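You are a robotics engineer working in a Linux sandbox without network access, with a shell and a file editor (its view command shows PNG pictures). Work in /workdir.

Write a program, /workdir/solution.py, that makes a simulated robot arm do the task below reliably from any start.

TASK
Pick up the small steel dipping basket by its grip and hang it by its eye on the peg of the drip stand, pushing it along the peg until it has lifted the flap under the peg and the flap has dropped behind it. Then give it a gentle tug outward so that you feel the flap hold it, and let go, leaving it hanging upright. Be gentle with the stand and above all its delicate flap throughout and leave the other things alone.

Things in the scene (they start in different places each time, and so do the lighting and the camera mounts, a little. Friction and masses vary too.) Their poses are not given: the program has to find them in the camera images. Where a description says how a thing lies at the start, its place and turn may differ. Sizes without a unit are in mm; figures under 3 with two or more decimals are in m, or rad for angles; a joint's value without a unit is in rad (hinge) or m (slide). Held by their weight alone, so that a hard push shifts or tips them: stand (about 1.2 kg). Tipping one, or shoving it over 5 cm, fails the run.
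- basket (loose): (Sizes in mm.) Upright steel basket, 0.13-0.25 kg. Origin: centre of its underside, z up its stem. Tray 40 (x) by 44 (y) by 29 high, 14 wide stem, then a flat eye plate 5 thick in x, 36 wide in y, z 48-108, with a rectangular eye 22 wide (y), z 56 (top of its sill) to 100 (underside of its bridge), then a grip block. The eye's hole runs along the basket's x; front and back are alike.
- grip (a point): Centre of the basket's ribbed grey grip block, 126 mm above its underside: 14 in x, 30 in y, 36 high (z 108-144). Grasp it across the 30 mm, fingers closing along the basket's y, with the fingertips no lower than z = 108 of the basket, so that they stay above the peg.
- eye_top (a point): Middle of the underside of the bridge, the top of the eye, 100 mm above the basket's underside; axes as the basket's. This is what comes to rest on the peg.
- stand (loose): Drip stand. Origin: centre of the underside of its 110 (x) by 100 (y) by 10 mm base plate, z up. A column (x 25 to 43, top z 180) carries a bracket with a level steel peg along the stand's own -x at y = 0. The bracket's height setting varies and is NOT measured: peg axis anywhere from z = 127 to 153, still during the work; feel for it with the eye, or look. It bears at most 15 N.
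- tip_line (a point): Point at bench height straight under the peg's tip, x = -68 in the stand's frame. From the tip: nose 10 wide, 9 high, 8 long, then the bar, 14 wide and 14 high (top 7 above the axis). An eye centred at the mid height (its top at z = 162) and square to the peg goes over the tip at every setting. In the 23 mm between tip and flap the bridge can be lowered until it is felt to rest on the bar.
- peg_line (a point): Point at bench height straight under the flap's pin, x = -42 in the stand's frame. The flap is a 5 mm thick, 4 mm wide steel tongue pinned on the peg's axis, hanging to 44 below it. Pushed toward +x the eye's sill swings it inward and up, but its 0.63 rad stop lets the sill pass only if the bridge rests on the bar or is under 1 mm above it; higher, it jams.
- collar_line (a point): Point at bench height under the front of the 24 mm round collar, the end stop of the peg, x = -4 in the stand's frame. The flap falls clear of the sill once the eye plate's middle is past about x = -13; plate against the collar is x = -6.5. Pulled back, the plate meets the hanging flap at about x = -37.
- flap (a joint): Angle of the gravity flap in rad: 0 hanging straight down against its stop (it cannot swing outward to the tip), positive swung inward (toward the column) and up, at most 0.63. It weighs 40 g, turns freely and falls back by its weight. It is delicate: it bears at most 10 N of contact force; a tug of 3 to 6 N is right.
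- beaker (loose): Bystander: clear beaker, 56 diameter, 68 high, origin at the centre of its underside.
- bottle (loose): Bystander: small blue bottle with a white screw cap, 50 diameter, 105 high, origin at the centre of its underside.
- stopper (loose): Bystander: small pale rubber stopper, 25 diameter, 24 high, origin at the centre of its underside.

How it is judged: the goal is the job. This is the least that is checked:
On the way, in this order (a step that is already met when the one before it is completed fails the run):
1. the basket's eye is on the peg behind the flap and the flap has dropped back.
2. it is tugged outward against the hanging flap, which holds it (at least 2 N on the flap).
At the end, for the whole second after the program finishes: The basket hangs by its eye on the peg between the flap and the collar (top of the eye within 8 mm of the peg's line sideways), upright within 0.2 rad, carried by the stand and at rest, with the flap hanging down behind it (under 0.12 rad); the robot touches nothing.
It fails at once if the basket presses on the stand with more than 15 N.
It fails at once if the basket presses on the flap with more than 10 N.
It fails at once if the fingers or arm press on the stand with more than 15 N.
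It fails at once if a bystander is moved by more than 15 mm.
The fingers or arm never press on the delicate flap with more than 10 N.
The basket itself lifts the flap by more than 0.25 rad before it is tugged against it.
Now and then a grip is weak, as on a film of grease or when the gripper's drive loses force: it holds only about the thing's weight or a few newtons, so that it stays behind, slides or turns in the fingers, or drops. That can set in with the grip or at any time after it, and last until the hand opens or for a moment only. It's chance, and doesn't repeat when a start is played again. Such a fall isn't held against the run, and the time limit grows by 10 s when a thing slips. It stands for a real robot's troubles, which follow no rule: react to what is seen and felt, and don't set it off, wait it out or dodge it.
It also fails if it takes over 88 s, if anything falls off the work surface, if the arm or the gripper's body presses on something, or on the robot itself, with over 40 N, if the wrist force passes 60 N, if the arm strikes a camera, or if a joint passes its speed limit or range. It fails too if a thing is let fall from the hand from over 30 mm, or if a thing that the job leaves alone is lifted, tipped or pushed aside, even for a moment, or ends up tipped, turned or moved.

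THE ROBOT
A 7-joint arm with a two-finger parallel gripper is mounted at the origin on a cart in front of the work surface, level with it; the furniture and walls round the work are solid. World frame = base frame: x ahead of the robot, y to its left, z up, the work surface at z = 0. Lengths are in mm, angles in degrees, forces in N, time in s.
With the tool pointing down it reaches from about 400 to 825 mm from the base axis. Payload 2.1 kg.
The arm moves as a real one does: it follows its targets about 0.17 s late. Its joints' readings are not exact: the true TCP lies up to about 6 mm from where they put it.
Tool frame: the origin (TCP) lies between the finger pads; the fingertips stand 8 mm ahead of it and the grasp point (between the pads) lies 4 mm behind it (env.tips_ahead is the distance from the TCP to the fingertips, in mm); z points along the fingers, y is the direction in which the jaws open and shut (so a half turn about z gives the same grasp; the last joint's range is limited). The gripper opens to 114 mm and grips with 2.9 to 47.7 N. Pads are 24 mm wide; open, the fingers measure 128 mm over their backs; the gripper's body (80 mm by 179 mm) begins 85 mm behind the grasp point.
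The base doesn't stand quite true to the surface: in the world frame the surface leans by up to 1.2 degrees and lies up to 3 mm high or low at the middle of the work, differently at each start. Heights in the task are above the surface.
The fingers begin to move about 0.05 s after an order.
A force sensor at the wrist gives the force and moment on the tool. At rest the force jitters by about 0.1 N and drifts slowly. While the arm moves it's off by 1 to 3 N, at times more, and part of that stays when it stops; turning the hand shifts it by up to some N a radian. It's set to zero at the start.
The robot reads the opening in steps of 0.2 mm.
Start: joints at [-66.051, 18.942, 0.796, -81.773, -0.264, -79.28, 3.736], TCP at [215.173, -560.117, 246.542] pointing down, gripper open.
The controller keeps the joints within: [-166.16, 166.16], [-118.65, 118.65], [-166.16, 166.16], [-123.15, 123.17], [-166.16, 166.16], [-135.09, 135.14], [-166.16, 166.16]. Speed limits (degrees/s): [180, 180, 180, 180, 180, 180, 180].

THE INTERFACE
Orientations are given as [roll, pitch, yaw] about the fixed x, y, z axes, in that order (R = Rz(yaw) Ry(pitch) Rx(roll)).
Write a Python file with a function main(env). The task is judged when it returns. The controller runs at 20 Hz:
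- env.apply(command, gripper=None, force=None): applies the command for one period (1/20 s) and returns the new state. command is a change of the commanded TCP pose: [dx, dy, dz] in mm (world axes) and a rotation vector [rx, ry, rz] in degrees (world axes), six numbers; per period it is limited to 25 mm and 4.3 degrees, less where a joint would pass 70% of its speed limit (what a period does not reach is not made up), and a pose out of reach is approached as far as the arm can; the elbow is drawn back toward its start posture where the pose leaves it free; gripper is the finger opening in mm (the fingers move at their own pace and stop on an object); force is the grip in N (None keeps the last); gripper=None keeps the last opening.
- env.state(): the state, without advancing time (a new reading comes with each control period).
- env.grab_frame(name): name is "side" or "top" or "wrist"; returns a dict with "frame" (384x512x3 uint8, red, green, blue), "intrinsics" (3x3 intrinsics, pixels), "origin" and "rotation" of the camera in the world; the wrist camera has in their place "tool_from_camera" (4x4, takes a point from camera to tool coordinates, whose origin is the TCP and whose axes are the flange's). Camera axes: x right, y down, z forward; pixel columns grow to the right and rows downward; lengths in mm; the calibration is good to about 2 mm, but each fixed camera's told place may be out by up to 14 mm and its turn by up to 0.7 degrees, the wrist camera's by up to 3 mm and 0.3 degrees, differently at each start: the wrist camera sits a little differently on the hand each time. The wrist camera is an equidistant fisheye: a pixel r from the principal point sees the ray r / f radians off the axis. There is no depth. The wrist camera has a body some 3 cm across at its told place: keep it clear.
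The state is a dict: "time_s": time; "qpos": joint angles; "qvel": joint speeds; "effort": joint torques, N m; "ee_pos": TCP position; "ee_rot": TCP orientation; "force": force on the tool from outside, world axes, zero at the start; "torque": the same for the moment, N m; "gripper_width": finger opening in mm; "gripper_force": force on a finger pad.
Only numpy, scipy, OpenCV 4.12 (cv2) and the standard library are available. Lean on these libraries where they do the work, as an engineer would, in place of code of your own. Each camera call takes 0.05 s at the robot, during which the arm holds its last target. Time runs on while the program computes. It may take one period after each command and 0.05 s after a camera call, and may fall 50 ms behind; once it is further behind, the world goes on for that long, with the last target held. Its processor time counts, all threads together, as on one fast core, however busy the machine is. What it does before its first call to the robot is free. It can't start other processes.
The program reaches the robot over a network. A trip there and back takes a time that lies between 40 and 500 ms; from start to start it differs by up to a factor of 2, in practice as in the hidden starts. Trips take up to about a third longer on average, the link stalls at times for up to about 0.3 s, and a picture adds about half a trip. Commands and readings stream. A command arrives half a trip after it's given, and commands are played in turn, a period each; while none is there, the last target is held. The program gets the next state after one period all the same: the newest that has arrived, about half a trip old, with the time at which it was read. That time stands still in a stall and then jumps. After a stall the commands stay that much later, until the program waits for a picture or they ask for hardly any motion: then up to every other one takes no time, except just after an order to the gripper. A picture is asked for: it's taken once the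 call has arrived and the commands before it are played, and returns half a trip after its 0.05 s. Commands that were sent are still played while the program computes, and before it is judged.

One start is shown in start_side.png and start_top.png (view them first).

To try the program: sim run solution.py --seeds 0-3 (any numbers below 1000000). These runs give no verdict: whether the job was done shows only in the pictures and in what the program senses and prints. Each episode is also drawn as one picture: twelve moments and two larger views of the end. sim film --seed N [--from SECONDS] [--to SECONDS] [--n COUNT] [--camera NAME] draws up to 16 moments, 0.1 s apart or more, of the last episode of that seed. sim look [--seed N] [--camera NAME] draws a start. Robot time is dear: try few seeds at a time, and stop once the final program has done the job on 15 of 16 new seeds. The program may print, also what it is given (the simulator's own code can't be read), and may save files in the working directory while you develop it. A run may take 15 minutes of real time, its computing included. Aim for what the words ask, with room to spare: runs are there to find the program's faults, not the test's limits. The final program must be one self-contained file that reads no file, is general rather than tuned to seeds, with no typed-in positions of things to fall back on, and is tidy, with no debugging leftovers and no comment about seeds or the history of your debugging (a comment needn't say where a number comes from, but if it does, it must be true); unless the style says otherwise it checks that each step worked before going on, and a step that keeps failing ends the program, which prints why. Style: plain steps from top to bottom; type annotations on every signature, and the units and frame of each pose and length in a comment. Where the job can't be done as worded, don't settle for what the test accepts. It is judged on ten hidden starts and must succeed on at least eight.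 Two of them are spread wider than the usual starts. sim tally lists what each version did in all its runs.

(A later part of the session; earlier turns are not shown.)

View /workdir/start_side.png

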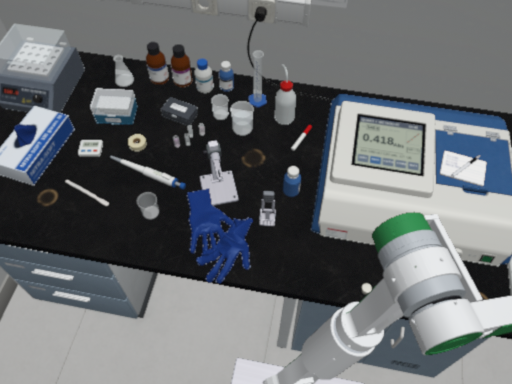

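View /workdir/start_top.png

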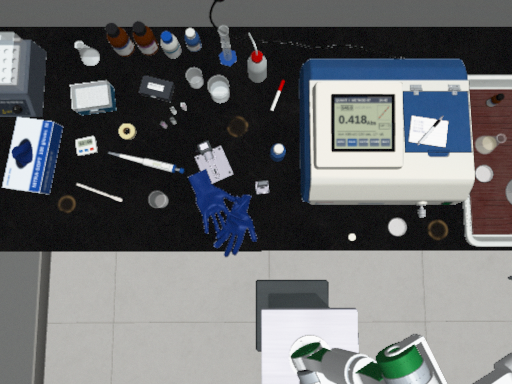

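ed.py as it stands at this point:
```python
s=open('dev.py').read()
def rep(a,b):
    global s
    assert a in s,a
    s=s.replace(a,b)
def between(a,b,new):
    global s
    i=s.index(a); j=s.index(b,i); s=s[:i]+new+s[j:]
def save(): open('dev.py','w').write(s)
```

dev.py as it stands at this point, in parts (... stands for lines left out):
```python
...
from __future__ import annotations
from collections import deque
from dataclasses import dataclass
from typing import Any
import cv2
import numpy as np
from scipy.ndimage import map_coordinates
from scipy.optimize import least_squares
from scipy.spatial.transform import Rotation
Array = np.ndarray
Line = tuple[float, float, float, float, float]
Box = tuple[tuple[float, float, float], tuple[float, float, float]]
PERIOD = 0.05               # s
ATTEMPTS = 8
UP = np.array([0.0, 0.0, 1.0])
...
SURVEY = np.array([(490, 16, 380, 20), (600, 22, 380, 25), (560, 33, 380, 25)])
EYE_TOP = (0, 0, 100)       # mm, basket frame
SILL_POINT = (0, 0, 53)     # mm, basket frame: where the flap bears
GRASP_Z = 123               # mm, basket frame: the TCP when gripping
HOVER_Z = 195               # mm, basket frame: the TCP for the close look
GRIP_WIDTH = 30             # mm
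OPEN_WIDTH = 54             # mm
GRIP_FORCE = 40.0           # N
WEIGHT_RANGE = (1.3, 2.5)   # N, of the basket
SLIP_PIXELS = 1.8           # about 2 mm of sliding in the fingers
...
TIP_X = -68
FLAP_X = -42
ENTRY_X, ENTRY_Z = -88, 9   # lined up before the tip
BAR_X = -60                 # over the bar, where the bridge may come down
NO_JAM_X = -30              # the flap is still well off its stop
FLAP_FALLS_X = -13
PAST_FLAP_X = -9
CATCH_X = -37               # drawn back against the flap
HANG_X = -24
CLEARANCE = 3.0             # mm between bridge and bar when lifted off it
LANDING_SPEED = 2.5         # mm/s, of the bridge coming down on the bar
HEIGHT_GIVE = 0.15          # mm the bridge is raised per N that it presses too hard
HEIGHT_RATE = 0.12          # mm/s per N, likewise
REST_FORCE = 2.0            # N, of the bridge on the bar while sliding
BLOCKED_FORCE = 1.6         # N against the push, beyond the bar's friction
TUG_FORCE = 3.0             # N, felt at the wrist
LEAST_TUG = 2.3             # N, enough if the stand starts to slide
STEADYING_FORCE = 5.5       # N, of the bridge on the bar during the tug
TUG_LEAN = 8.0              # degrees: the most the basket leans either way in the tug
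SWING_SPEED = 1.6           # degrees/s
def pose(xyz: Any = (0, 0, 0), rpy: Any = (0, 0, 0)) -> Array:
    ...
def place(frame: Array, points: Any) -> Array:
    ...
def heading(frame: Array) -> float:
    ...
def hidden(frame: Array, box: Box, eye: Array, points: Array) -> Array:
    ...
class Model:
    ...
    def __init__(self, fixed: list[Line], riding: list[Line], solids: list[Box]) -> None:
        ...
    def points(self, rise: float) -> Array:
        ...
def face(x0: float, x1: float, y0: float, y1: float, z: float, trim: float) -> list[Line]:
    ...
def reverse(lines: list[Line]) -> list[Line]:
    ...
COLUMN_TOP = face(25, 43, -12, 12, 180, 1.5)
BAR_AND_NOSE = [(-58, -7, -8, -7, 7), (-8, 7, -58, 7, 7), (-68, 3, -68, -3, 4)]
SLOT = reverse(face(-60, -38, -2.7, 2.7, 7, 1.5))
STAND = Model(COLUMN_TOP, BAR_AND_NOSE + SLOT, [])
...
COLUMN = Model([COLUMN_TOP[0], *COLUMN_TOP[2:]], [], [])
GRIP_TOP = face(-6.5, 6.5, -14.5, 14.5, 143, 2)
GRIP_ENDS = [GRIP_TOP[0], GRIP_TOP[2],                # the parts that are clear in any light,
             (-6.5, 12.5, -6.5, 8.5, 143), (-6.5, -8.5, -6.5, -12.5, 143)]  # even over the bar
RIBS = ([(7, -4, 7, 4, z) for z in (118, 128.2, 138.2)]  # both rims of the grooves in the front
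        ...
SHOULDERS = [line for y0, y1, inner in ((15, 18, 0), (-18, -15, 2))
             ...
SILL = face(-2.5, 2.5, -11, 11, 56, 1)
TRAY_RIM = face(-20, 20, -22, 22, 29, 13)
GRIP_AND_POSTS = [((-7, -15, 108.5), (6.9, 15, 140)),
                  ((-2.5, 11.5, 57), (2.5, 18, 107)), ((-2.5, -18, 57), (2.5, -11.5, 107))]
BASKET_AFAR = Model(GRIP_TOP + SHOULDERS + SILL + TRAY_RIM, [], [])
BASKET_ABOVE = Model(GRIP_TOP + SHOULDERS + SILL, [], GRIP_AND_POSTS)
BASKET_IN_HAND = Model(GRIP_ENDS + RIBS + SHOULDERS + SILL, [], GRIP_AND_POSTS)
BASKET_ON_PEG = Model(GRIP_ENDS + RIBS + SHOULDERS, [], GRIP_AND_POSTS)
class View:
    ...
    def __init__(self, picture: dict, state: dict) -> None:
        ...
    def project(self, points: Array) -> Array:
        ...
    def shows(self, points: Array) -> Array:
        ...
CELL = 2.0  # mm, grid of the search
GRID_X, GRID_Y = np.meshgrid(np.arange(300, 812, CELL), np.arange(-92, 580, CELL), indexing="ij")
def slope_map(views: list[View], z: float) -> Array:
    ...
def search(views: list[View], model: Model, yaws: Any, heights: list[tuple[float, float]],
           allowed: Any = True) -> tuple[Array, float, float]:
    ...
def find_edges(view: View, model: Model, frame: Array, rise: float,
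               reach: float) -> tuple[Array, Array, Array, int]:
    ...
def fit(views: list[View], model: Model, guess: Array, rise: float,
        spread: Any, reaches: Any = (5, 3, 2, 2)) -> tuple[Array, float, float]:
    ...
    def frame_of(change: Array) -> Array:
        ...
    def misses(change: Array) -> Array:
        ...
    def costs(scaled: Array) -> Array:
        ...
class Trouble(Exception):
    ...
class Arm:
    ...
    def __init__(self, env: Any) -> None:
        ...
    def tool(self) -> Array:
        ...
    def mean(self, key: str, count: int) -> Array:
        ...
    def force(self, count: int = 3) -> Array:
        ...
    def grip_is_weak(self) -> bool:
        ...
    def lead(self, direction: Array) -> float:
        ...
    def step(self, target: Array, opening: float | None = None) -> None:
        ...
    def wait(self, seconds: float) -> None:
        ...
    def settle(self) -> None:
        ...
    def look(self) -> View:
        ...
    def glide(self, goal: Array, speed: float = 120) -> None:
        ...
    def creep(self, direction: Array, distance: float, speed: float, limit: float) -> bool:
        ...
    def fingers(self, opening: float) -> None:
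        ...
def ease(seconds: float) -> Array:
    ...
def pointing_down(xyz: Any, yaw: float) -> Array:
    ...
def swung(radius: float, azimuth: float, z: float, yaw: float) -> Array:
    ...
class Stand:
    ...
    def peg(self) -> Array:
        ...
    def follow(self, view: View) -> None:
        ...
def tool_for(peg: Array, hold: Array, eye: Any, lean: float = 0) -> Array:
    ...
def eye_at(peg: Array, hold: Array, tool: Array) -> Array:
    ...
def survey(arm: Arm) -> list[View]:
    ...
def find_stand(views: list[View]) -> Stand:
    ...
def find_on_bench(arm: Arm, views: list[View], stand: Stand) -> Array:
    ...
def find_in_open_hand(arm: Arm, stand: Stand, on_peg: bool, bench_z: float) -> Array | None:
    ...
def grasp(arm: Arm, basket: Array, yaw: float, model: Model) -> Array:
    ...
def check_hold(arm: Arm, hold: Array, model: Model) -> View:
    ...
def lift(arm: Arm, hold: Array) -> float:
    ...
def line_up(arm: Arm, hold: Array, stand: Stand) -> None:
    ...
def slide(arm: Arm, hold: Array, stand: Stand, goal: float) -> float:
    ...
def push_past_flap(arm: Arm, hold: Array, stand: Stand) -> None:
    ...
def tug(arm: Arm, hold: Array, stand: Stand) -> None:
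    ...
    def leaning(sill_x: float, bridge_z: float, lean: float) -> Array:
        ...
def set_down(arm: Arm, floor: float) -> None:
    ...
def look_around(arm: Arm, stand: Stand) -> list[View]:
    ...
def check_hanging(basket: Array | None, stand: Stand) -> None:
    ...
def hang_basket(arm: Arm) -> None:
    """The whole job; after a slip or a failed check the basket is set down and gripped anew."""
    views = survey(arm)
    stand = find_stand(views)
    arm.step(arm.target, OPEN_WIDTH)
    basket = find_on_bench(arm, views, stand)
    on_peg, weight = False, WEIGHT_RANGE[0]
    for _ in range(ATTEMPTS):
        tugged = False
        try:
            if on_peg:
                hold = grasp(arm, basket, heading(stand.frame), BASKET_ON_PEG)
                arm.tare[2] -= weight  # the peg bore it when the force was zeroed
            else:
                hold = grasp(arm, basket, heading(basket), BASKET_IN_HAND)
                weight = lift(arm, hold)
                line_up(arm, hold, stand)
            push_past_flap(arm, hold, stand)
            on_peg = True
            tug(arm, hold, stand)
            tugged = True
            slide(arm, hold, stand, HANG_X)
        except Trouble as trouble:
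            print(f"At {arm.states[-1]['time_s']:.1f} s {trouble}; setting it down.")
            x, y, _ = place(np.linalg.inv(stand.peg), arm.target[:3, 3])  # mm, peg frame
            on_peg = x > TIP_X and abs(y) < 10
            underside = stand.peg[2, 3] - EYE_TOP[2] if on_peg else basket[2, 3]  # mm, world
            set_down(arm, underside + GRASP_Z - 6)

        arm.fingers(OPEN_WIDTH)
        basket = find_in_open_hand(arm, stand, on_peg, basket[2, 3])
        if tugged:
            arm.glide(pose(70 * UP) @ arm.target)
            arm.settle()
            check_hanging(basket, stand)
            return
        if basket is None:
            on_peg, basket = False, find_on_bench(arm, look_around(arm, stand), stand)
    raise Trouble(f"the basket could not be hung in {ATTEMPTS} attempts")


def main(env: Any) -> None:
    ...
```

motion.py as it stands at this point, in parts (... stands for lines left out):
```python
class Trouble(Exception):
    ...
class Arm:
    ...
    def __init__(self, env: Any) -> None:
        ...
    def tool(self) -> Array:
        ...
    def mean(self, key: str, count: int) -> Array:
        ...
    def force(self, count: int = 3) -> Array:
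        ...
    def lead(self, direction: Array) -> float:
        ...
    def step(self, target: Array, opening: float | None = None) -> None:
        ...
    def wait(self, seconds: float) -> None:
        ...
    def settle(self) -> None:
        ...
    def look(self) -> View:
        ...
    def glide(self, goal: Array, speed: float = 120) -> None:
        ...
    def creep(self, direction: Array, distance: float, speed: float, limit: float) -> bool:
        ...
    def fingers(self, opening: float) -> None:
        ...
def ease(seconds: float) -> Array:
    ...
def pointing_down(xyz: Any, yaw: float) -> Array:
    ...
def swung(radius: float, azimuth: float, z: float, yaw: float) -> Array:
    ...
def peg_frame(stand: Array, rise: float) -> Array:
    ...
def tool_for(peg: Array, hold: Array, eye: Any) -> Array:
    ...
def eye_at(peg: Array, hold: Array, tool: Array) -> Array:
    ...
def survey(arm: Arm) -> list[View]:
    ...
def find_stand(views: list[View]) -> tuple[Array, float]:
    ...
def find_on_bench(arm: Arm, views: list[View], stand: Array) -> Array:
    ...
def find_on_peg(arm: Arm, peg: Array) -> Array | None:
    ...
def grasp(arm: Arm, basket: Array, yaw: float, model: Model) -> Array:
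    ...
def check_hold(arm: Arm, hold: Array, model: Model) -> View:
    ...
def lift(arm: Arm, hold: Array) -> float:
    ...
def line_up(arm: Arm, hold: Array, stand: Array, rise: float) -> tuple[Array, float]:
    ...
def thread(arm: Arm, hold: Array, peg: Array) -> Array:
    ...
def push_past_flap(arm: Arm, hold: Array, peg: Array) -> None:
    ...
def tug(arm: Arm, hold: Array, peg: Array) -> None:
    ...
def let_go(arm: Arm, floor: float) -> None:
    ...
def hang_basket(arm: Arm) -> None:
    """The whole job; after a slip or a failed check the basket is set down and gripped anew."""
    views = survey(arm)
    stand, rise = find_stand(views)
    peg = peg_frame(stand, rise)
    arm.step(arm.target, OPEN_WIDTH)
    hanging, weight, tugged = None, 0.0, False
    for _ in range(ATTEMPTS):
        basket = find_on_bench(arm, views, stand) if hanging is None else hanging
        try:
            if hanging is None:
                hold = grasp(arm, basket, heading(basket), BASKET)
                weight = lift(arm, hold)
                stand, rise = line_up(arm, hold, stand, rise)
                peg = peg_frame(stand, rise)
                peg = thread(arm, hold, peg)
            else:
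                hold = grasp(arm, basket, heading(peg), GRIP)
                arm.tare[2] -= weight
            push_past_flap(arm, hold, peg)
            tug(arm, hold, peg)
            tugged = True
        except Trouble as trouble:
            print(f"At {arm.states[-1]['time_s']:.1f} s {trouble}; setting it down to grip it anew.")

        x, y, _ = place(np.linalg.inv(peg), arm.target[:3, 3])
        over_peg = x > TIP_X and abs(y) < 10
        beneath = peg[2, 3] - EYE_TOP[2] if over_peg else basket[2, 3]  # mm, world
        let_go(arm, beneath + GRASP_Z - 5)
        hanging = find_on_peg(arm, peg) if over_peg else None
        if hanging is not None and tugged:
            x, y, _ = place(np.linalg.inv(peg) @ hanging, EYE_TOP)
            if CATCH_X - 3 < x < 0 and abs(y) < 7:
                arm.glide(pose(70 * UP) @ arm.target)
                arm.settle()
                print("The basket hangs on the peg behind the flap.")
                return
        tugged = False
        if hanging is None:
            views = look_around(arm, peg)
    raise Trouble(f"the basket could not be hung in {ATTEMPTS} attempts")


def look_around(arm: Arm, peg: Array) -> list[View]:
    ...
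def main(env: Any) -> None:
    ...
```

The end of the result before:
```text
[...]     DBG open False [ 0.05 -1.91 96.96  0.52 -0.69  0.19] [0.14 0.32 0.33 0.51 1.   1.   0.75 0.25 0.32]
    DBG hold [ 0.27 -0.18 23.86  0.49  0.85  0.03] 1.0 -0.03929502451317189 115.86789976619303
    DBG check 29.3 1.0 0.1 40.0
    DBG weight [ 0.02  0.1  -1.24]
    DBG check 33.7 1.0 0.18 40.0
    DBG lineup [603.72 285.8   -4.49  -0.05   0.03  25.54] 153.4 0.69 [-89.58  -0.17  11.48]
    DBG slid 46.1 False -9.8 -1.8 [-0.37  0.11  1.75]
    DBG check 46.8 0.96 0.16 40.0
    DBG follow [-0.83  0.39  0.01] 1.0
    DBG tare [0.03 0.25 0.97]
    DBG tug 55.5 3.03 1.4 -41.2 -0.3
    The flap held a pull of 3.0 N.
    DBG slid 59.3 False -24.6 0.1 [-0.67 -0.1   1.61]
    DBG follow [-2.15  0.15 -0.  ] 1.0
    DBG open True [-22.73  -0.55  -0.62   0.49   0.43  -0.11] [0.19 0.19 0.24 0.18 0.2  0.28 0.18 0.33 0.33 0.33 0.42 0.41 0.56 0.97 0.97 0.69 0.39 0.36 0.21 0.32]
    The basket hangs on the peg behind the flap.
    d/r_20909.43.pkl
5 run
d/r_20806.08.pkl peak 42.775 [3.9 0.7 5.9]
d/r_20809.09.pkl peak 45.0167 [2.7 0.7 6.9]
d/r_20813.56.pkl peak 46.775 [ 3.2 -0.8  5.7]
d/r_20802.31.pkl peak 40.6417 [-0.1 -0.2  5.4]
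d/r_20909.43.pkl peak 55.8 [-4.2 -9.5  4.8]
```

```bash
cd /workdir; python3 - <<'E'
from ed import *
rep("    on_peg, weight = False, WEIGHT_RANGE[0]\n    for _ in range(ATTEMPTS):\n","    on_peg, weight, bench_z = False, WEIGHT_RANGE[0], basket[2, 3]  # -, N, mm in the world\n    for _ in range(ATTEMPTS):\n")
rep("if on_peg else basket[2, 3]  # mm","if on_peg else bench_z  # mm")
rep("on_peg, basket[2, 3])","on_peg, bench_z)")
rep("                weight = lift(arm, hold)\n","                bench_z = basket[2, 3]\n                weight = lift(arm, hold)\n")
rep("    on_peg, weight, bench_z = False, WEIGHT_RANGE[0], basket[2, 3]  # -, N, mm in the world\n","    on_peg = False\n    weight = WEIGHT_RANGE[0]  # N, until it has been felt\n    bench_z = basket[2, 3]    # mm, world\n")
rep("GRASP_Z - 6)","GRASP_Z - 5)")
save()
E
cat > fin.sh <<'E'
grep -v -e 'DBG' -e 'TRACE' dev.py > solution.py
E
sh fin.sh; cat solution.py; awk 'length>104' solution.py; python3 -m pyflakes solution.py
```

```text
"""Hang the dipping basket on the drip stand's peg, behind the flap, and tug it to test the catch.

Lengths are in mm, angles in degrees, forces in N and times in s. A pose is a 4x4 matrix.
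Frames: world (the robot's base), tool, stand and basket are as in the task. The peg frame is
the stand's frame, levelled and raised so that z = 0 is the top of the bar.
"""
from __future__ import annotations

from collections import deque
from dataclasses import dataclass
from typing import Any

import cv2
import numpy as np
from scipy.ndimage import map_coordinates
from scipy.optimize import least_squares
from scipy.spatial.transform import Rotation

Array = np.ndarray
Line = tuple[float, float, float, float, float]
Box = tuple[tuple[float, float, float], tuple[float, float, float]]

PERIOD = 0.05               # s
ATTEMPTS = 8
UP = np.array([0.0, 0.0, 1.0])
# Tool poses that overlook the bench: radius (mm), azimuth (degrees), z (mm), yaw (degrees), world.
SURVEY = np.array([(490, 16, 380, 20), (600, 22, 380, 25), (560, 33, 380, 25)])

EYE_TOP = (0, 0, 100)       # mm, basket frame
SILL_POINT = (0, 0, 53)     # mm, basket frame: where the flap bears
GRASP_Z = 123               # mm, basket frame: the TCP when gripping
HOVER_Z = 195               # mm, basket frame: the TCP for the close look
GRIP_WIDTH = 30             # mm
OPEN_WIDTH = 54             # mm
GRIP_FORCE = 40.0           # N
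WEIGHT_RANGE = (1.3, 2.5)   # N, of the basket
SLIP_PIXELS = 1.8           # about 2 mm of sliding in the fingers

# Places along the peg (mm, peg frame); all but the first two are for the top of the eye.
TIP_X = -68
FLAP_X = -42
ENTRY_X, ENTRY_Z = -88, 9   # lined up before the tip
BAR_X = -60                 # over the bar, where the bridge may come down
NO_JAM_X = -30              # the flap is still well off its stop
FLAP_FALLS_X = -13
PAST_FLAP_X = -9
CATCH_X = -37               # drawn back against the flap
HANG_X = -24
CLEARANCE = 3.0             # mm between bridge and bar when lifted off it

LANDING_SPEED = 2.5         # mm/s, of the bridge coming down on the bar
HEIGHT_GIVE = 0.15          # mm the bridge is raised per N that it presses too hard
HEIGHT_RATE = 0.12          # mm/s per N, likewise
REST_FORCE = 2.0            # N, of the bridge on the bar while sliding
BLOCKED_FORCE = 1.6         # N against the push, beyond the bar's friction

TUG_FORCE = 3.0             # N, felt at the wrist
LEAST_TUG = 2.3             # N, enough if the stand starts to slide
STEADYING_FORCE = 5.5       # N, of the bridge on the bar during the tug
TUG_LEAN = 8.0              # degrees: the most the basket leans either way in the tug
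SWING_SPEED = 1.6           # degrees/s


# ---------------------------------------------------------------- geometry

def pose(xyz: Any = (0, 0, 0), rpy: Any = (0, 0, 0)) -> Array:
    """Pose from a position (mm) and roll, pitch, yaw (degrees), both in the parent frame."""
    matrix = np.eye(4)
    matrix[:3, :3] = Rotation.from_euler("xyz", rpy, degrees=True).as_matrix()
    matrix[:3, 3] = xyz
    return matrix


def place(frame: Array, points: Any) -> Array:
    """Points (mm) given in `frame`, expressed in that frame's parent."""
    return np.asarray(points) @ frame[:3, :3].T + frame[:3, 3]


def heading(frame: Array) -> float:
    """Direction of the frame's x axis about the parent's z, in degrees."""
    return float(np.degrees(np.arctan2(frame[1, 0], frame[0, 0])))


def hidden(frame: Array, box: Box, eye: Array, points: Array) -> Array:
    """Which points a box (corners in mm in `frame`) hides from the eye (both mm, world)."""
    inverse = np.linalg.inv(frame)
    start = place(inverse, eye)
    rays = place(inverse, points) - start + 1e-9
    low, high = (box[0] - start) / rays, (box[1] - start) / rays
    enter, leave = np.minimum(low, high).max(-1), np.maximum(low, high).min(-1)
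    return (enter < leave) & (enter < 1) & (leave > 0)


# ---------------------------------------------------------------- what the things look like

class Model:
    """Sample points on the level edges of a thing's bright upper faces (mm, the thing's frame).

    A line is (x0, y0, x1, y1, z), with the bright face on its left. The z of the `riding`
    lines counts from the peg's axis, whose height is called the rise.
    """

    def __init__(self, fixed: list[Line], riding: list[Line], solids: list[Box]) -> None:
        rows = []
        for index, (x0, y0, x1, y1, z) in enumerate(fixed + riding):
            length = np.hypot(x1 - x0, y1 - y0)
            dx, dy, count = (x1 - x0) / length, (y1 - y0) / length, max(1, round(length / 2))
            rows += [(x0 + s * dx, y0 + s * dy, z, -dy, dx, 0, index >= len(fixed))
                     for s in (np.arange(count) + 0.5) * length / count]
        table = np.array(rows)
        self.base, self.brighter, self.rides = table[:, :3], table[:, 3:6], table[:, 6]
        self.solids = solids

    def points(self, rise: float) -> Array:
        """The sample points (mm, the thing's frame) with the peg's axis at `rise` mm."""
        return self.base + np.outer(self.rides, (0, 0, rise))


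def face(x0: float, x1: float, y0: float, y1: float, z: float, trim: float) -> list[Line]:
    """The sides of a bright level rectangle, less `trim` at the corners (mm, the thing's frame)."""
    return [(x0 + trim, y0, x1 - trim, y0, z), (x1, y0 + trim, x1, y1 - trim, z),
            (x1 - trim, y1, x0 + trim, y1, z), (x0, y1 - trim, x0, y0 + trim, z)]


def reverse(lines: list[Line]) -> list[Line]:
    """The same lines with the bright side swapped."""
    return [(x1, y1, x0, y0, z) for x0, y0, x1, y1, z in lines]


COLUMN_TOP = face(25, 43, -12, 12, 180, 1.5)
BAR_AND_NOSE = [(-58, -7, -8, -7, 7), (-8, 7, -58, 7, 7), (-68, 3, -68, -3, 4)]
SLOT = reverse(face(-60, -38, -2.7, 2.7, 7, 1.5))
STAND = Model(COLUMN_TOP, BAR_AND_NOSE + SLOT, [])
# With the basket on the peg the camera is past the column, whose back may shine like its top.
COLUMN = Model([COLUMN_TOP[0], *COLUMN_TOP[2:]], [], [])

GRIP_TOP = face(-6.5, 6.5, -14.5, 14.5, 143, 2)
GRIP_ENDS = [GRIP_TOP[0], GRIP_TOP[2],                # the parts that are clear in any light,
             (-6.5, 12.5, -6.5, 8.5, 143), (-6.5, -8.5, -6.5, -12.5, 143)]  # even over the bar
RIBS = ([(7, -4, 7, 4, z) for z in (118, 128.2, 138.2)]  # both rims of the grooves in the front
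        + [(7, 4, 7, -4, z) for z in (124.5, 134.5)])
SHOULDERS = [line for y0, y1, inner in ((15, 18, 0), (-18, -15, 2))
             for side, line in enumerate(face(-2.5, 2.5, y0, y1, 108, 0.5)) if side != inner]
SILL = face(-2.5, 2.5, -11, 11, 56, 1)
TRAY_RIM = face(-20, 20, -22, 22, 29, 13)
GRIP_AND_POSTS = [((-7, -15, 108.5), (6.9, 15, 140)),
                  ((-2.5, 11.5, 57), (2.5, 18, 107)), ((-2.5, -18, 57), (2.5, -11.5, 107))]
BASKET_AFAR = Model(GRIP_TOP + SHOULDERS + SILL + TRAY_RIM, [], [])
BASKET_ABOVE = Model(GRIP_TOP + SHOULDERS + SILL, [], GRIP_AND_POSTS)
BASKET_IN_HAND = Model(GRIP_ENDS + RIBS + SHOULDERS + SILL, [], GRIP_AND_POSTS)
BASKET_ON_PEG = Model(GRIP_ENDS + RIBS + SHOULDERS, [], GRIP_AND_POSTS)


# ---------------------------------------------------------------- seeing

class View:
    """A wrist picture with the tool's and the camera's pose (mm, world)."""

    def __init__(self, picture: dict, state: dict) -> None:
        # In red the steel is bright, while the bench and the blue gloves are both dark.
        self.red = picture["frame"][..., 0].astype(np.float32)
        self.intrinsics = np.asarray(picture["intrinsics"])
        self.tool = pose(state["ee_pos"], state["ee_rot"])
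        self.camera = self.tool @ picture["tool_from_camera"]
        self.opening = state["gripper_width"]

    def project(self, points: Array) -> Array:
        """Fisheye pixels (column, row) of points (mm, world)."""
        rays = (points - self.camera[:3, 3]) @ self.camera[:3, :3]
        off_axis = np.hypot(rays[..., 0], rays[..., 1]) + 1e-9
        scale = np.arctan2(off_axis, rays[..., 2]) / off_axis
        focal, centre = np.diag(self.intrinsics)[:2], self.intrinsics[:2, 2]
        return rays[..., :2] * scale[..., None] * focal + centre

    def shows(self, points: Array) -> Array:
        """Which points (mm, world) are in the picture, clear of the gripper's body and fingers."""
        column, row = np.moveaxis(self.project(points), -1, 0)
        seen = (column > 5) & (column < 506) & (row > 5) & (row < 305)
        inner, outer = self.opening / 2 - 1, self.opening / 2 + 12  # mm, tool y
        for low, high in ((inner, outer), (-outer, -inner)):
            seen &= ~hidden(self.tool, ((-14, low, -90), (14, high, 10)), self.camera[:3, 3], points)
        return seen


CELL = 2.0  # mm, grid of the search
GRID_X, GRID_Y = np.meshgrid(np.arange(300, 812, CELL), np.arange(-92, 580, CELL), indexing="ij")


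def slope_map(views: list[View], z: float) -> Array:
    """Mean direction of brightening over the views, on the grid laid at height z (mm, world)."""
    size = GRID_X.shape[::-1]
    coarse = np.dstack([cv2.resize(grid, None, fx=0.25, fy=0.25, interpolation=cv2.INTER_AREA)
                        for grid in (GRID_X, GRID_Y, np.full_like(GRID_X, z))])
    total, count = np.zeros((2, *GRID_X.shape), np.float32), np.zeros(GRID_X.shape, np.float32)
    for view in views:
        pixels = cv2.resize(view.project(coarse).astype(np.float32), size)
        flat = cv2.GaussianBlur(cv2.remap(view.red, pixels, None, cv2.INTER_LINEAR), (0, 0), 0.6)
        slope = np.array(np.gradient(flat, CELL))
        seen = cv2.resize(view.shows(coarse).astype(np.float32), size)
        total += slope * seen / np.sqrt(slope[0] ** 2 + slope[1] ** 2 + 36)
        count += seen
    return total / np.maximum(count, 2)


def search(views: list[View], model: Model, yaws: Any, heights: list[tuple[float, float]],
           allowed: Any = True) -> tuple[Array, float, float]:
    """Best upright pose (mm, world) on the allowed grid cells, its rise (mm) and its score.

    Every yaw (degrees) is tried with every pair of bench height (mm, world) and rise (mm).
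    """
    pad, (rows, columns) = 40, GRID_X.shape
    levels = {z for bench, rise in heights for z in model.points(rise)[:, 2] + bench}
    maps = {z: np.pad(slope_map(views, z), ((0, 0), (pad, pad), (pad, pad))) for z in levels}
    best = (np.eye(4), 0.0, -1.0)
    for yaw in yaws:
        turn = pose(rpy=(0, 0, yaw))
        cells = np.round(place(turn, model.base)[:, :2] / CELL).astype(int) + pad
        directions = [tuple(d) for d in place(turn, model.brighter)[:, :2].round(3).tolist()]
        for bench, rise in heights:
            score, slopes = np.zeros(GRID_X.shape, np.float32), {}
            for (i, j), (dx, dy), z in zip(cells, directions, model.points(rise)[:, 2] + bench):
                if (dx, dy, z) not in slopes:
                    slopes[dx, dy, z] = cv2.addWeighted(maps[z][0], dx, maps[z][1], dy, 0)
                cv2.add(score, slopes[dx, dy, z][i:i + rows, j:j + columns], score)
            peak = np.unravel_index(np.argmax(score * allowed), score.shape)
            if score[peak] / len(cells) > best[2]:
                found = pose((GRID_X[peak], GRID_Y[peak], bench), (0, 0, yaw))
                best = (found, rise, score[peak] / len(cells))
    return best


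def find_edges(view: View, model: Model, frame: Array, rise: float,
               reach: float) -> tuple[Array, Array, Array, int]:
    """Seek the model's edges within `reach` pixels of where `frame` (mm, world) puts them.

    Returns the indices of the points found, their pixels, the edges' normals in the picture,
    and the number of points that should have been in sight.
    """
    points = place(frame, model.points(rise))
    seen = view.shows(points)
    for solid in model.solids:
        seen &= ~hidden(frame, solid, view.camera[:3, 3], points)
    pixels = view.project(points)
    along = view.project(points + np.cross(model.brighter, (0, 0, 1)) @ frame[:3, :3].T) - pixels
    normals = along[:, ::-1] * (1, -1) / np.linalg.norm(along, axis=1, keepdims=True)
    offsets = np.arange(-reach - 0.75, reach + 0.76, 0.25)
    samples = pixels[:, None] + offsets[:, None] * normals[:, None]
    profile = map_coordinates(view.red, samples.T[::-1], order=1, mode="nearest").T
    slope, offsets = (profile[:, 6:] - profile[:, :-6]) / 1.5, offsets[3:-3]
    peak = np.argmax(slope * np.exp(-0.5 * (offsets / reach) ** 2), axis=1)
    near = np.abs(offsets - offsets[peak, None]) <= 1
    weights = np.maximum(slope, 0) ** 3 * near + 1e-9
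    shift = (weights * offsets).sum(1) / weights.sum(1)
    found = np.flatnonzero(seen & (slope[np.arange(len(peak)), peak] > 4))
    return found, (pixels + shift[:, None] * normals)[found], normals[found], int(seen.sum())


def fit(views: list[View], model: Model, guess: Array, rise: float,
        spread: Any, reaches: Any = (5, 3, 2, 2)) -> tuple[Array, float, float]:
    """Fit the model's edges to the views: pose (mm, world), rise (mm), share of edges matched.

    `spread` says how far the guess may be out: x, y, z (mm) and roll, pitch, yaw (degrees)
    in the thing's frame at the height of the grip, then the rise (mm).
    """
    pivot = pose((0, 0, 126))

    def frame_of(change: Array) -> Array:
        return guess @ pivot @ pose(change[:3], change[3:6]) @ np.linalg.inv(pivot)

    def misses(change: Array) -> Array:
        points = place(frame_of(change), model.points(rise + change[6]))
        return np.concatenate([((view.project(points[found]) - pixels) * normals).sum(1)
                               for view, (found, pixels, normals, _) in zip(views, edges)])

    def costs(scaled: Array) -> Array:
        return np.r_[np.arcsinh(misses(scaled * spread) / 0.4) * 0.7, scaled]

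    scaled = np.zeros(7)
    for reach in reaches:
        change = scaled * spread
        edges = [find_edges(view, model, frame_of(change), rise + change[6], reach) for view in views]
        scaled = least_squares(costs, scaled, method="lm", ftol=1e-3).x
    change = scaled * spread
    matched = np.sum(np.abs(misses(change)) < 1) / max(20, sum(edge[3] for edge in edges))
    return frame_of(change), rise + change[6], float(matched)


# ---------------------------------------------------------------- moving and feeling

class Trouble(Exception):
    """A step did not work; the message says how."""


class Arm:
    """The robot, with its commanded tool pose (`target`, mm, world) and its latest readings."""

    def __init__(self, env: Any) -> None:
        self.env = env
        self.states = deque([env.state()], maxlen=8)
        self.target = self.tool()
        self.tare = np.zeros(3)  # N, world: the force reading that means "touching nothing"
        self.holding = False

    def tool(self) -> Array:
        """Measured tool pose (mm, world)."""
        return pose(self.states[-1]["ee_pos"], self.states[-1]["ee_rot"])

    def mean(self, key: str, count: int) -> Array:
        """Mean of a reading over the last `count` periods."""
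< truncated lines 310-455 >
...()  # the first reading was taken before the arm had settled
    for viewpoint in SURVEY[1:]:
        arm.glide(swung(*viewpoint))
        views.append(arm.look())
    return views


def find_stand(views: list[View]) -> Stand:
    """Find the stand, whose peg points to the robot's side of the bench."""
    frame, rise, score = search(views, STAND, range(-40, 101, 5), [(0, 130), (0, 140), (0, 150)])
    frame, rise, matched = fit(views, STAND, frame, rise, (4, 4, 4, 0.3, 0.3, 4, 8))
    if score < 0.35 or matched < 0.45:
        raise Trouble("the stand is not to be seen")
    return Stand(frame, rise)


def find_on_bench(arm: Arm, views: list[View], stand: Stand) -> Array:
    """Find the standing basket, confirm it from close above and return its pose (mm, world)."""
    cells = place(np.linalg.inv(stand.frame), np.dstack([GRID_X, GRID_Y, 0 * GRID_X]))
    allowed = (np.abs(cells[..., 0]) > 68) | (np.abs(cells[..., 1]) > 60)
    yaws = heading(stand.frame) + np.arange(-84, 91, 12)
    for _ in range(3):
        basket, _, _ = search(views, BASKET_AFAR, yaws, [(-6, 0), (0, 0), (6, 0)], allowed)
        basket, _, _ = fit(views, BASKET_ABOVE, basket, 0, (4, 4, 3, 0.3, 0.3, 15, 1))
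        allowed &= np.hypot(GRID_X - basket[0, 3], GRID_Y - basket[1, 3]) > 25
        arm.glide(pointing_down(place(basket, (0, 0, HOVER_Z)), heading(basket)))
        basket, _, matched = fit([arm.look()], BASKET_ABOVE, basket, 0,
                                 (4, 4, 3, 0.5, 0.5, 10, 1), reaches=(9, 5, 3, 2, 2))
        if matched > 0.68:
            return basket
        arm.glide(pose(50 * UP) @ arm.target)
    raise Trouble("no upright basket is to be seen on the bench")


def find_in_open_hand(arm: Arm, stand: Stand, on_peg: bool, bench_z: float) -> Array | None:
    """Pose (mm, world) of the basket just let go, on the peg or the bench (z in mm, world)."""
    view = arm.look()
    if on_peg:
        stand.follow(view)
        model, spread = BASKET_ON_PEG, (3, 2, 1.5, 1, 1, 4, 1)
        guesses = [stand.peg @ pose((x, 0, -EYE_TOP[2])) for x in range(-62, -4, 3)]
    else:
        model, spread = BASKET_IN_HAND, (3, 3, 3, 0.5, 0.5, 5, 1)
        below = pose((*view.tool[:2, 3], bench_z), (0, 0, heading(view.tool)))
        guesses = [below @ pose((x, 0, 0)) for x in range(-12, 13, 3)]
    fits = [fit([view], model, guess, 0, spread, reaches=(4, 2, 2)) for guess in guesses]
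    basket, _, matched = max(fits, key=lambda result: result[2])
    return basket if matched > 0.5 else None


def grasp(arm: Arm, basket: Array, yaw: float, model: Model) -> Array:
    """Grip the basket (pose in mm, world) with the hand at a yaw (degrees); returns the hold."""
    arm.glide(pointing_down(place(basket, (0, 0, GRASP_Z)), yaw))
    arm.settle()
    arm.tare = arm.mean("force", 5)
    arm.fingers(0)
    view = arm.look()
    if abs(view.opening - GRIP_WIDTH) > 3:
        raise Trouble(f"the fingers closed to {view.opening:.0f} mm, not on the grip")
    arm.holding = True
    basket, _, matched = fit([view], model, basket, 0, (3, 3, 2, 0.3, 1, 2, 1))
    hold = np.linalg.inv(view.tool) @ basket
    x, _, z = place(np.linalg.inv(hold), (0, 0, arm.env.tips_ahead))  # fingertips, basket frame
    if matched < 0.4 or abs(x) > 6 or not 109 < z < 123:
        raise Trouble("the basket does not sit well in the fingers")
    return hold


def check_hold(arm: Arm, hold: Array, model: Model) -> View:
    """Make sure from a new picture, which is returned, that the basket has not slipped."""
    view = arm.look()
    expected = view.tool @ hold
    found, _, matched = fit([view], model, expected, 0, (3, 1, 3, 0.3, 3, 0.5, 1))
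    before, after = place(expected, model.base), place(found, model.base)
    moved = (view.project(after) - view.project(before))[model.base[:, 2] != 108, 1]  # pixel rows
    if matched < 0.45 or np.abs(moved).max() > SLIP_PIXELS:
        raise Trouble("the basket has slipped in the fingers")
    return view


def lift(arm: Arm, hold: Array) -> float:
    """Lift the basket just off the bench, check that it came along and return its weight (N)."""
    arm.glide(pose(12 * UP) @ arm.target)
    check_hold(arm, hold, BASKET_IN_HAND)
    if arm.grip_is_weak():
        raise Trouble("the grip has lost its force")
    return float(np.clip(-arm.force(5)[2], *WEIGHT_RANGE))


def line_up(arm: Arm, hold: Array, stand: Stand) -> None:
    """Carry the basket before the peg's tip and align the two as seen in one picture."""
    arm.glide(pose(24 * UP) @ arm.target)
    x, y, _ = eye_at(stand.peg, hold, arm.target)  # mm, peg frame
    if x > ENTRY_X - 15 and abs(y) > 15:           # beside the stand: go round the tip
        arm.glide(pose(stand.peg[:3, 0] * (ENTRY_X - 30 - x)) @ arm.target)
    for _ in range(3):
        arm.glide(tool_for(stand.peg, hold, (ENTRY_X, 0, ENTRY_Z)), speed=70)
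        view = check_hold(arm, hold, BASKET_IN_HAND)
        frame, rise, matched = fit([view], STAND, stand.frame, stand.rise,
                                   (4, 4, 3, 0.3, 0.3, 2, 3), reaches=(8, 4, 2, 2))
        if matched < 0.45:
            continue
        stand.frame, stand.rise = frame, rise
        _, aside, above = eye_at(stand.peg, hold, view.tool)
        if abs(aside) < 2 and abs(above - ENTRY_Z) < 5:
            arm.tare = arm.mean("force", 5)
            arm.glide(tool_for(stand.peg, hold, (TIP_X - 10, 0, ENTRY_Z)))
            return
    raise Trouble("the eye does not line up with the peg")


def slide(arm: Arm, hold: Array, stand: Stand, goal: float) -> float:
    """Move the eye inward to x = `goal` (mm, peg frame) or to an obstacle, resting on the bar.

    The bridge comes down on the way: a moving arm touches softly, whereas the joints' friction
    makes a standing one press hard. Returns the z at which the bar was felt (mm, peg frame).
    """
    peg = stand.peg
    x, _, z = eye_at(peg, hold, arm.target)  # mm, peg frame
    no_jam_x = max(NO_JAM_X, x + 5)          # mm, peg frame: no further until the bar is felt
    felt_x, felt_z = None, 0.0               # mm, peg frame: where the bar was last felt
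    for _ in range(round(22 / PERIOD)):
        along, aside, support = arm.force() @ peg[:3, :3]
        real_x, _, real_z = eye_at(peg, hold, arm.tool())
        blocked = np.hypot(min(along, 0), aside / 2) > BLOCKED_FORCE + 0.25 * max(support, 0)
        if blocked or (real_x > goal - 0.8 and felt_x is not None):
            arm.step(tool_for(peg, hold, (real_x, 0, z)))
            return felt_z
        if support > REST_FORCE / 2 and real_x > TIP_X:
            z = real_z if felt_x is None else z
            felt_x, felt_z = real_x, real_z
        excess = 0.0 if felt_x is None else np.clip(support - REST_FORCE, -3, 5)
        z += HEIGHT_RATE * excess * PERIOD
        if felt_x is None and x > BAR_X and real_z - z < 2:
            z -= LANDING_SPEED * PERIOD
        if z < -8:
            raise Trouble("the bridge found no bar to rest on")
        on_bar = felt_x is not None and real_x - felt_x < 6
        if x - real_x < 8 and (on_bar or x < no_jam_x):
            speed = 10 if x < BAR_X else 4 if felt_x is None else 8  # mm/s
            x = min(x + speed * PERIOD, goal)
        arm.step(tool_for(peg, hold, (x, 0, z + HEIGHT_GIVE * excess)))
    raise Trouble("the basket makes no headway along the peg")


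def push_past_flap(arm: Arm, hold: Array, stand: Stand) -> None:
    """Push the eye along the peg, lifting the flap, and see that it got to where the flap drops."""
    x, _, z = eye_at(stand.peg, hold, arm.target)  # mm, peg frame
    bar_z = z
    if x < PAST_FLAP_X - 2:
        if TIP_X < x < NO_JAM_X + 3:  # gripped anew on the bar: lift off, to land on the move
            arm.glide(pose(CLEARANCE * UP) @ arm.target)
        bar_z = slide(arm, hold, stand, PAST_FLAP_X)
        x, _, z = eye_at(stand.peg, hold, arm.target)
    if x < BAR_X:
        arm.glide(tool_for(stand.peg, hold, (ENTRY_X, 0, z)))
        raise Trouble("the eye met the peg's tip")
    if arm.grip_is_weak():
        raise Trouble("the grip has lost its force")
    if x > FLAP_FALLS_X:
        arm.glide(tool_for(stand.peg, hold, (x, 0, bar_z + CLEARANCE)))
    view = check_hold(arm, hold, BASKET_ON_PEG)
    stand.rise += bar_z
    stand.follow(view)
    sill = place(np.linalg.inv(stand.peg) @ view.tool @ hold, SILL_POINT)  # mm, peg frame
    short = FLAP_FALLS_X - sill[0]
    if short > 0:
        raise Trouble(f"the basket stopped {short:.0f} mm short of clearing the flap")


def tug(arm: Arm, hold: Array, stand: Stand) -> None:
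    """Pull the sill outward against the flap until the flap is felt to hold.

    Unloaded, the stand slides under a smaller pull than the tug, so the bridge presses it down
    meanwhile. The basket starts leaning and swings upright: the bridge then rubs inward, and
    its friction takes none of the pull off the flap.
    """
    peg, upright_tare = stand.peg, arm.tare

    def leaning(sill_x: float, bridge_z: float, lean: float) -> Array:
        """Tool pose (mm, world) for the sill's x and the bridge's z (mm, peg frame) and a lean."""
        bridge_x = sill_x + (EYE_TOP[2] - SILL_POINT[2]) * np.sin(np.radians(lean))
        return tool_for(peg, hold, (bridge_x, 0, bridge_z), lean)

    x, z, lean = CATCH_X + 3.5, CLEARANCE, -TUG_LEAN  # mm, peg frame; degrees
    arm.glide(leaning(x, z, lean), speed=18)
    arm.settle()
    tare_per_degree = (arm.mean("force", 5) - upright_tare) / lean
    pulls, held = deque([0.0], maxlen=4), 0.0  # N; `held` is the most that lasted four periods
    last_x, bar_z = CATCH_X - 10.0, None       # mm, peg frame
    while held < TUG_FORCE and x > last_x and z > -6 and lean < TUG_LEAN and not arm.grip_is_weak():
        arm.tare = upright_tare + lean * tare_per_degree
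        pull, _, support = arm.force() @ peg[:3, :3]
        real_z = eye_at(peg, hold, arm.tool())[2]
        pulls.append(pull)
        held = max(held, min(pulls))
        if held > LEAST_TUG:
            last_x = max(last_x, x - 2.5)  # further than this, the stand is being dragged
        if bar_z is None and support > 1:
            bar_z = z = real_z
        if bar_z is None:
            excess, z = 0.0, z - LANDING_SPEED * PERIOD
        elif real_z > bar_z - 1.5:
            excess = np.clip(support - STEADYING_FORCE, -5, 5)
            z += HEIGHT_RATE * excess * PERIOD
        else:
            break  # the fingers are sliding down the grip
        wanted = np.clip(0.75 * support, 1.5, TUG_FORCE + 0.9)  # N, as much as the stand will take
        x -= np.clip(0.55 * (wanted - pull), -2, 2) * PERIOD
        lean += SWING_SPEED * PERIOD
        arm.step(leaning(x, z + HEIGHT_GIVE * excess, lean))
    arm.tare = upright_tare
    # Ease the pull first, then the bridge's load, and only then straighten the basket.
    arm.glide(leaning(x + 3, z + 1, lean))
    arm.glide(leaning(x + 6, CLEARANCE + 2, lean))
    arm.wait(0.2)
    arm.glide(leaning(x + 7, CLEARANCE, 0), speed=8)
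    if held < LEAST_TUG:
        raise Trouble(f"the flap was not felt to hold (a pull of {held:.1f} N)")
    print(f"The flap held a pull of {held:.1f} N.")


def set_down(arm: Arm, floor: float) -> None:
    """Lower the basket until it is borne, the TCP at most to z = `floor` (mm, world)."""
    try:
        for _ in range(4):
            gap = arm.target[2, 3] - floor  # mm
            if not arm.holding or arm.force(5)[2] > 0.8:
                break
            if gap < 20:
                arm.creep(-UP, gap, speed=4, limit=1.2)
                break
            arm.creep(-UP, gap - 13, speed=20, limit=2.5)
            arm.settle()
    except Trouble as trouble:
        print(f"While setting it down, {trouble}.")
    if arm.states[-1]["gripper_width"] < GRIP_WIDTH - 5:  # the shut fingers may be on top of it
        arm.glide(pose(20 * UP) @ arm.target)


def look_around(arm: Arm, stand: Stand) -> list[View]:
    """Rise clear of the stand and picture the bench under the hand from two places."""
    above = np.array([*arm.target[:2, 3], 250])  # mm, world
    views = []
    for position in (above, above - 70 * stand.peg[:3, 0]):
        arm.glide(pointing_down(position, heading(arm.target)))
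        views.append(arm.look())
    return views


def check_hanging(basket: Array | None, stand: Stand) -> None:
    """Check that the basket (pose in mm, world) was seen hanging between flap and collar."""
    if basket is None:
        raise Trouble("the basket was let go on the peg but is not seen to hang upright")
    x, y, _ = place(np.linalg.inv(stand.peg) @ basket, EYE_TOP)  # mm, peg frame
    if not (FLAP_X < x < 0 and abs(y) < 7):
        raise Trouble(f"the basket hangs out of place, at x = {x:.0f}, y = {y:.0f} mm")
    print("The basket hangs on the peg behind the flap.")


def hang_basket(arm: Arm) -> None:
    """The whole job; after a slip or a failed check the basket is set down and gripped anew."""
    views = survey(arm)
    stand = find_stand(views)
    arm.step(arm.target, OPEN_WIDTH)
    basket = find_on_bench(arm, views, stand)
    on_peg = False
    weight = WEIGHT_RANGE[0]  # N, until it has been felt
    bench_z = basket[2, 3]    # mm, world
    for _ in range(ATTEMPTS):
        tugged = False
        try:
            if on_peg:
                hold = grasp(arm, basket, heading(stand.frame), BASKET_ON_PEG)
                arm.tare[2] -= weight  # the peg bore it when the force was zeroed
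            else:
                hold = grasp(arm, basket, heading(basket), BASKET_IN_HAND)
                bench_z = basket[2, 3]
                weight = lift(arm, hold)
                line_up(arm, hold, stand)
            push_past_flap(arm, hold, stand)
            on_peg = True
            tug(arm, hold, stand)
            tugged = True
            slide(arm, hold, stand, HANG_X)
        except Trouble as trouble:
            print(f"At {arm.states[-1]['time_s']:.1f} s {trouble}; setting it down.")
            x, y, _ = place(np.linalg.inv(stand.peg), arm.target[:3, 3])  # mm, peg frame
            on_peg = x > TIP_X and abs(y) < 10
            underside = stand.peg[2, 3] - EYE_TOP[2] if on_peg else bench_z  # mm, world
            set_down(arm, underside + GRASP_Z - 5)

        arm.fingers(OPEN_WIDTH)
        basket = find_in_open_hand(arm, stand, on_peg, bench_z)
        if tugged:
            arm.glide(pose(70 * UP) @ arm.target)
            arm.settle()
            check_hanging(basket, stand)
            return
        if basket is None:
            on_peg, basket = False, find_on_bench(arm, look_around(arm, stand), stand)
    raise Trouble(f"the basket could not be hung in {ATTEMPTS} attempts")


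def main(env: Any) -> None:
    """Do the job, or say why it could not be done."""
    cv2.setNumThreads(1)
    try:
        hang_basket(Arm(env))
    except Trouble as trouble:
        print(f"Giving up: {trouble}.")
            target[:3, :3] = Rotation.from_rotvec(share * turn, degrees=True).as_matrix() @ start[:3, :3]
```

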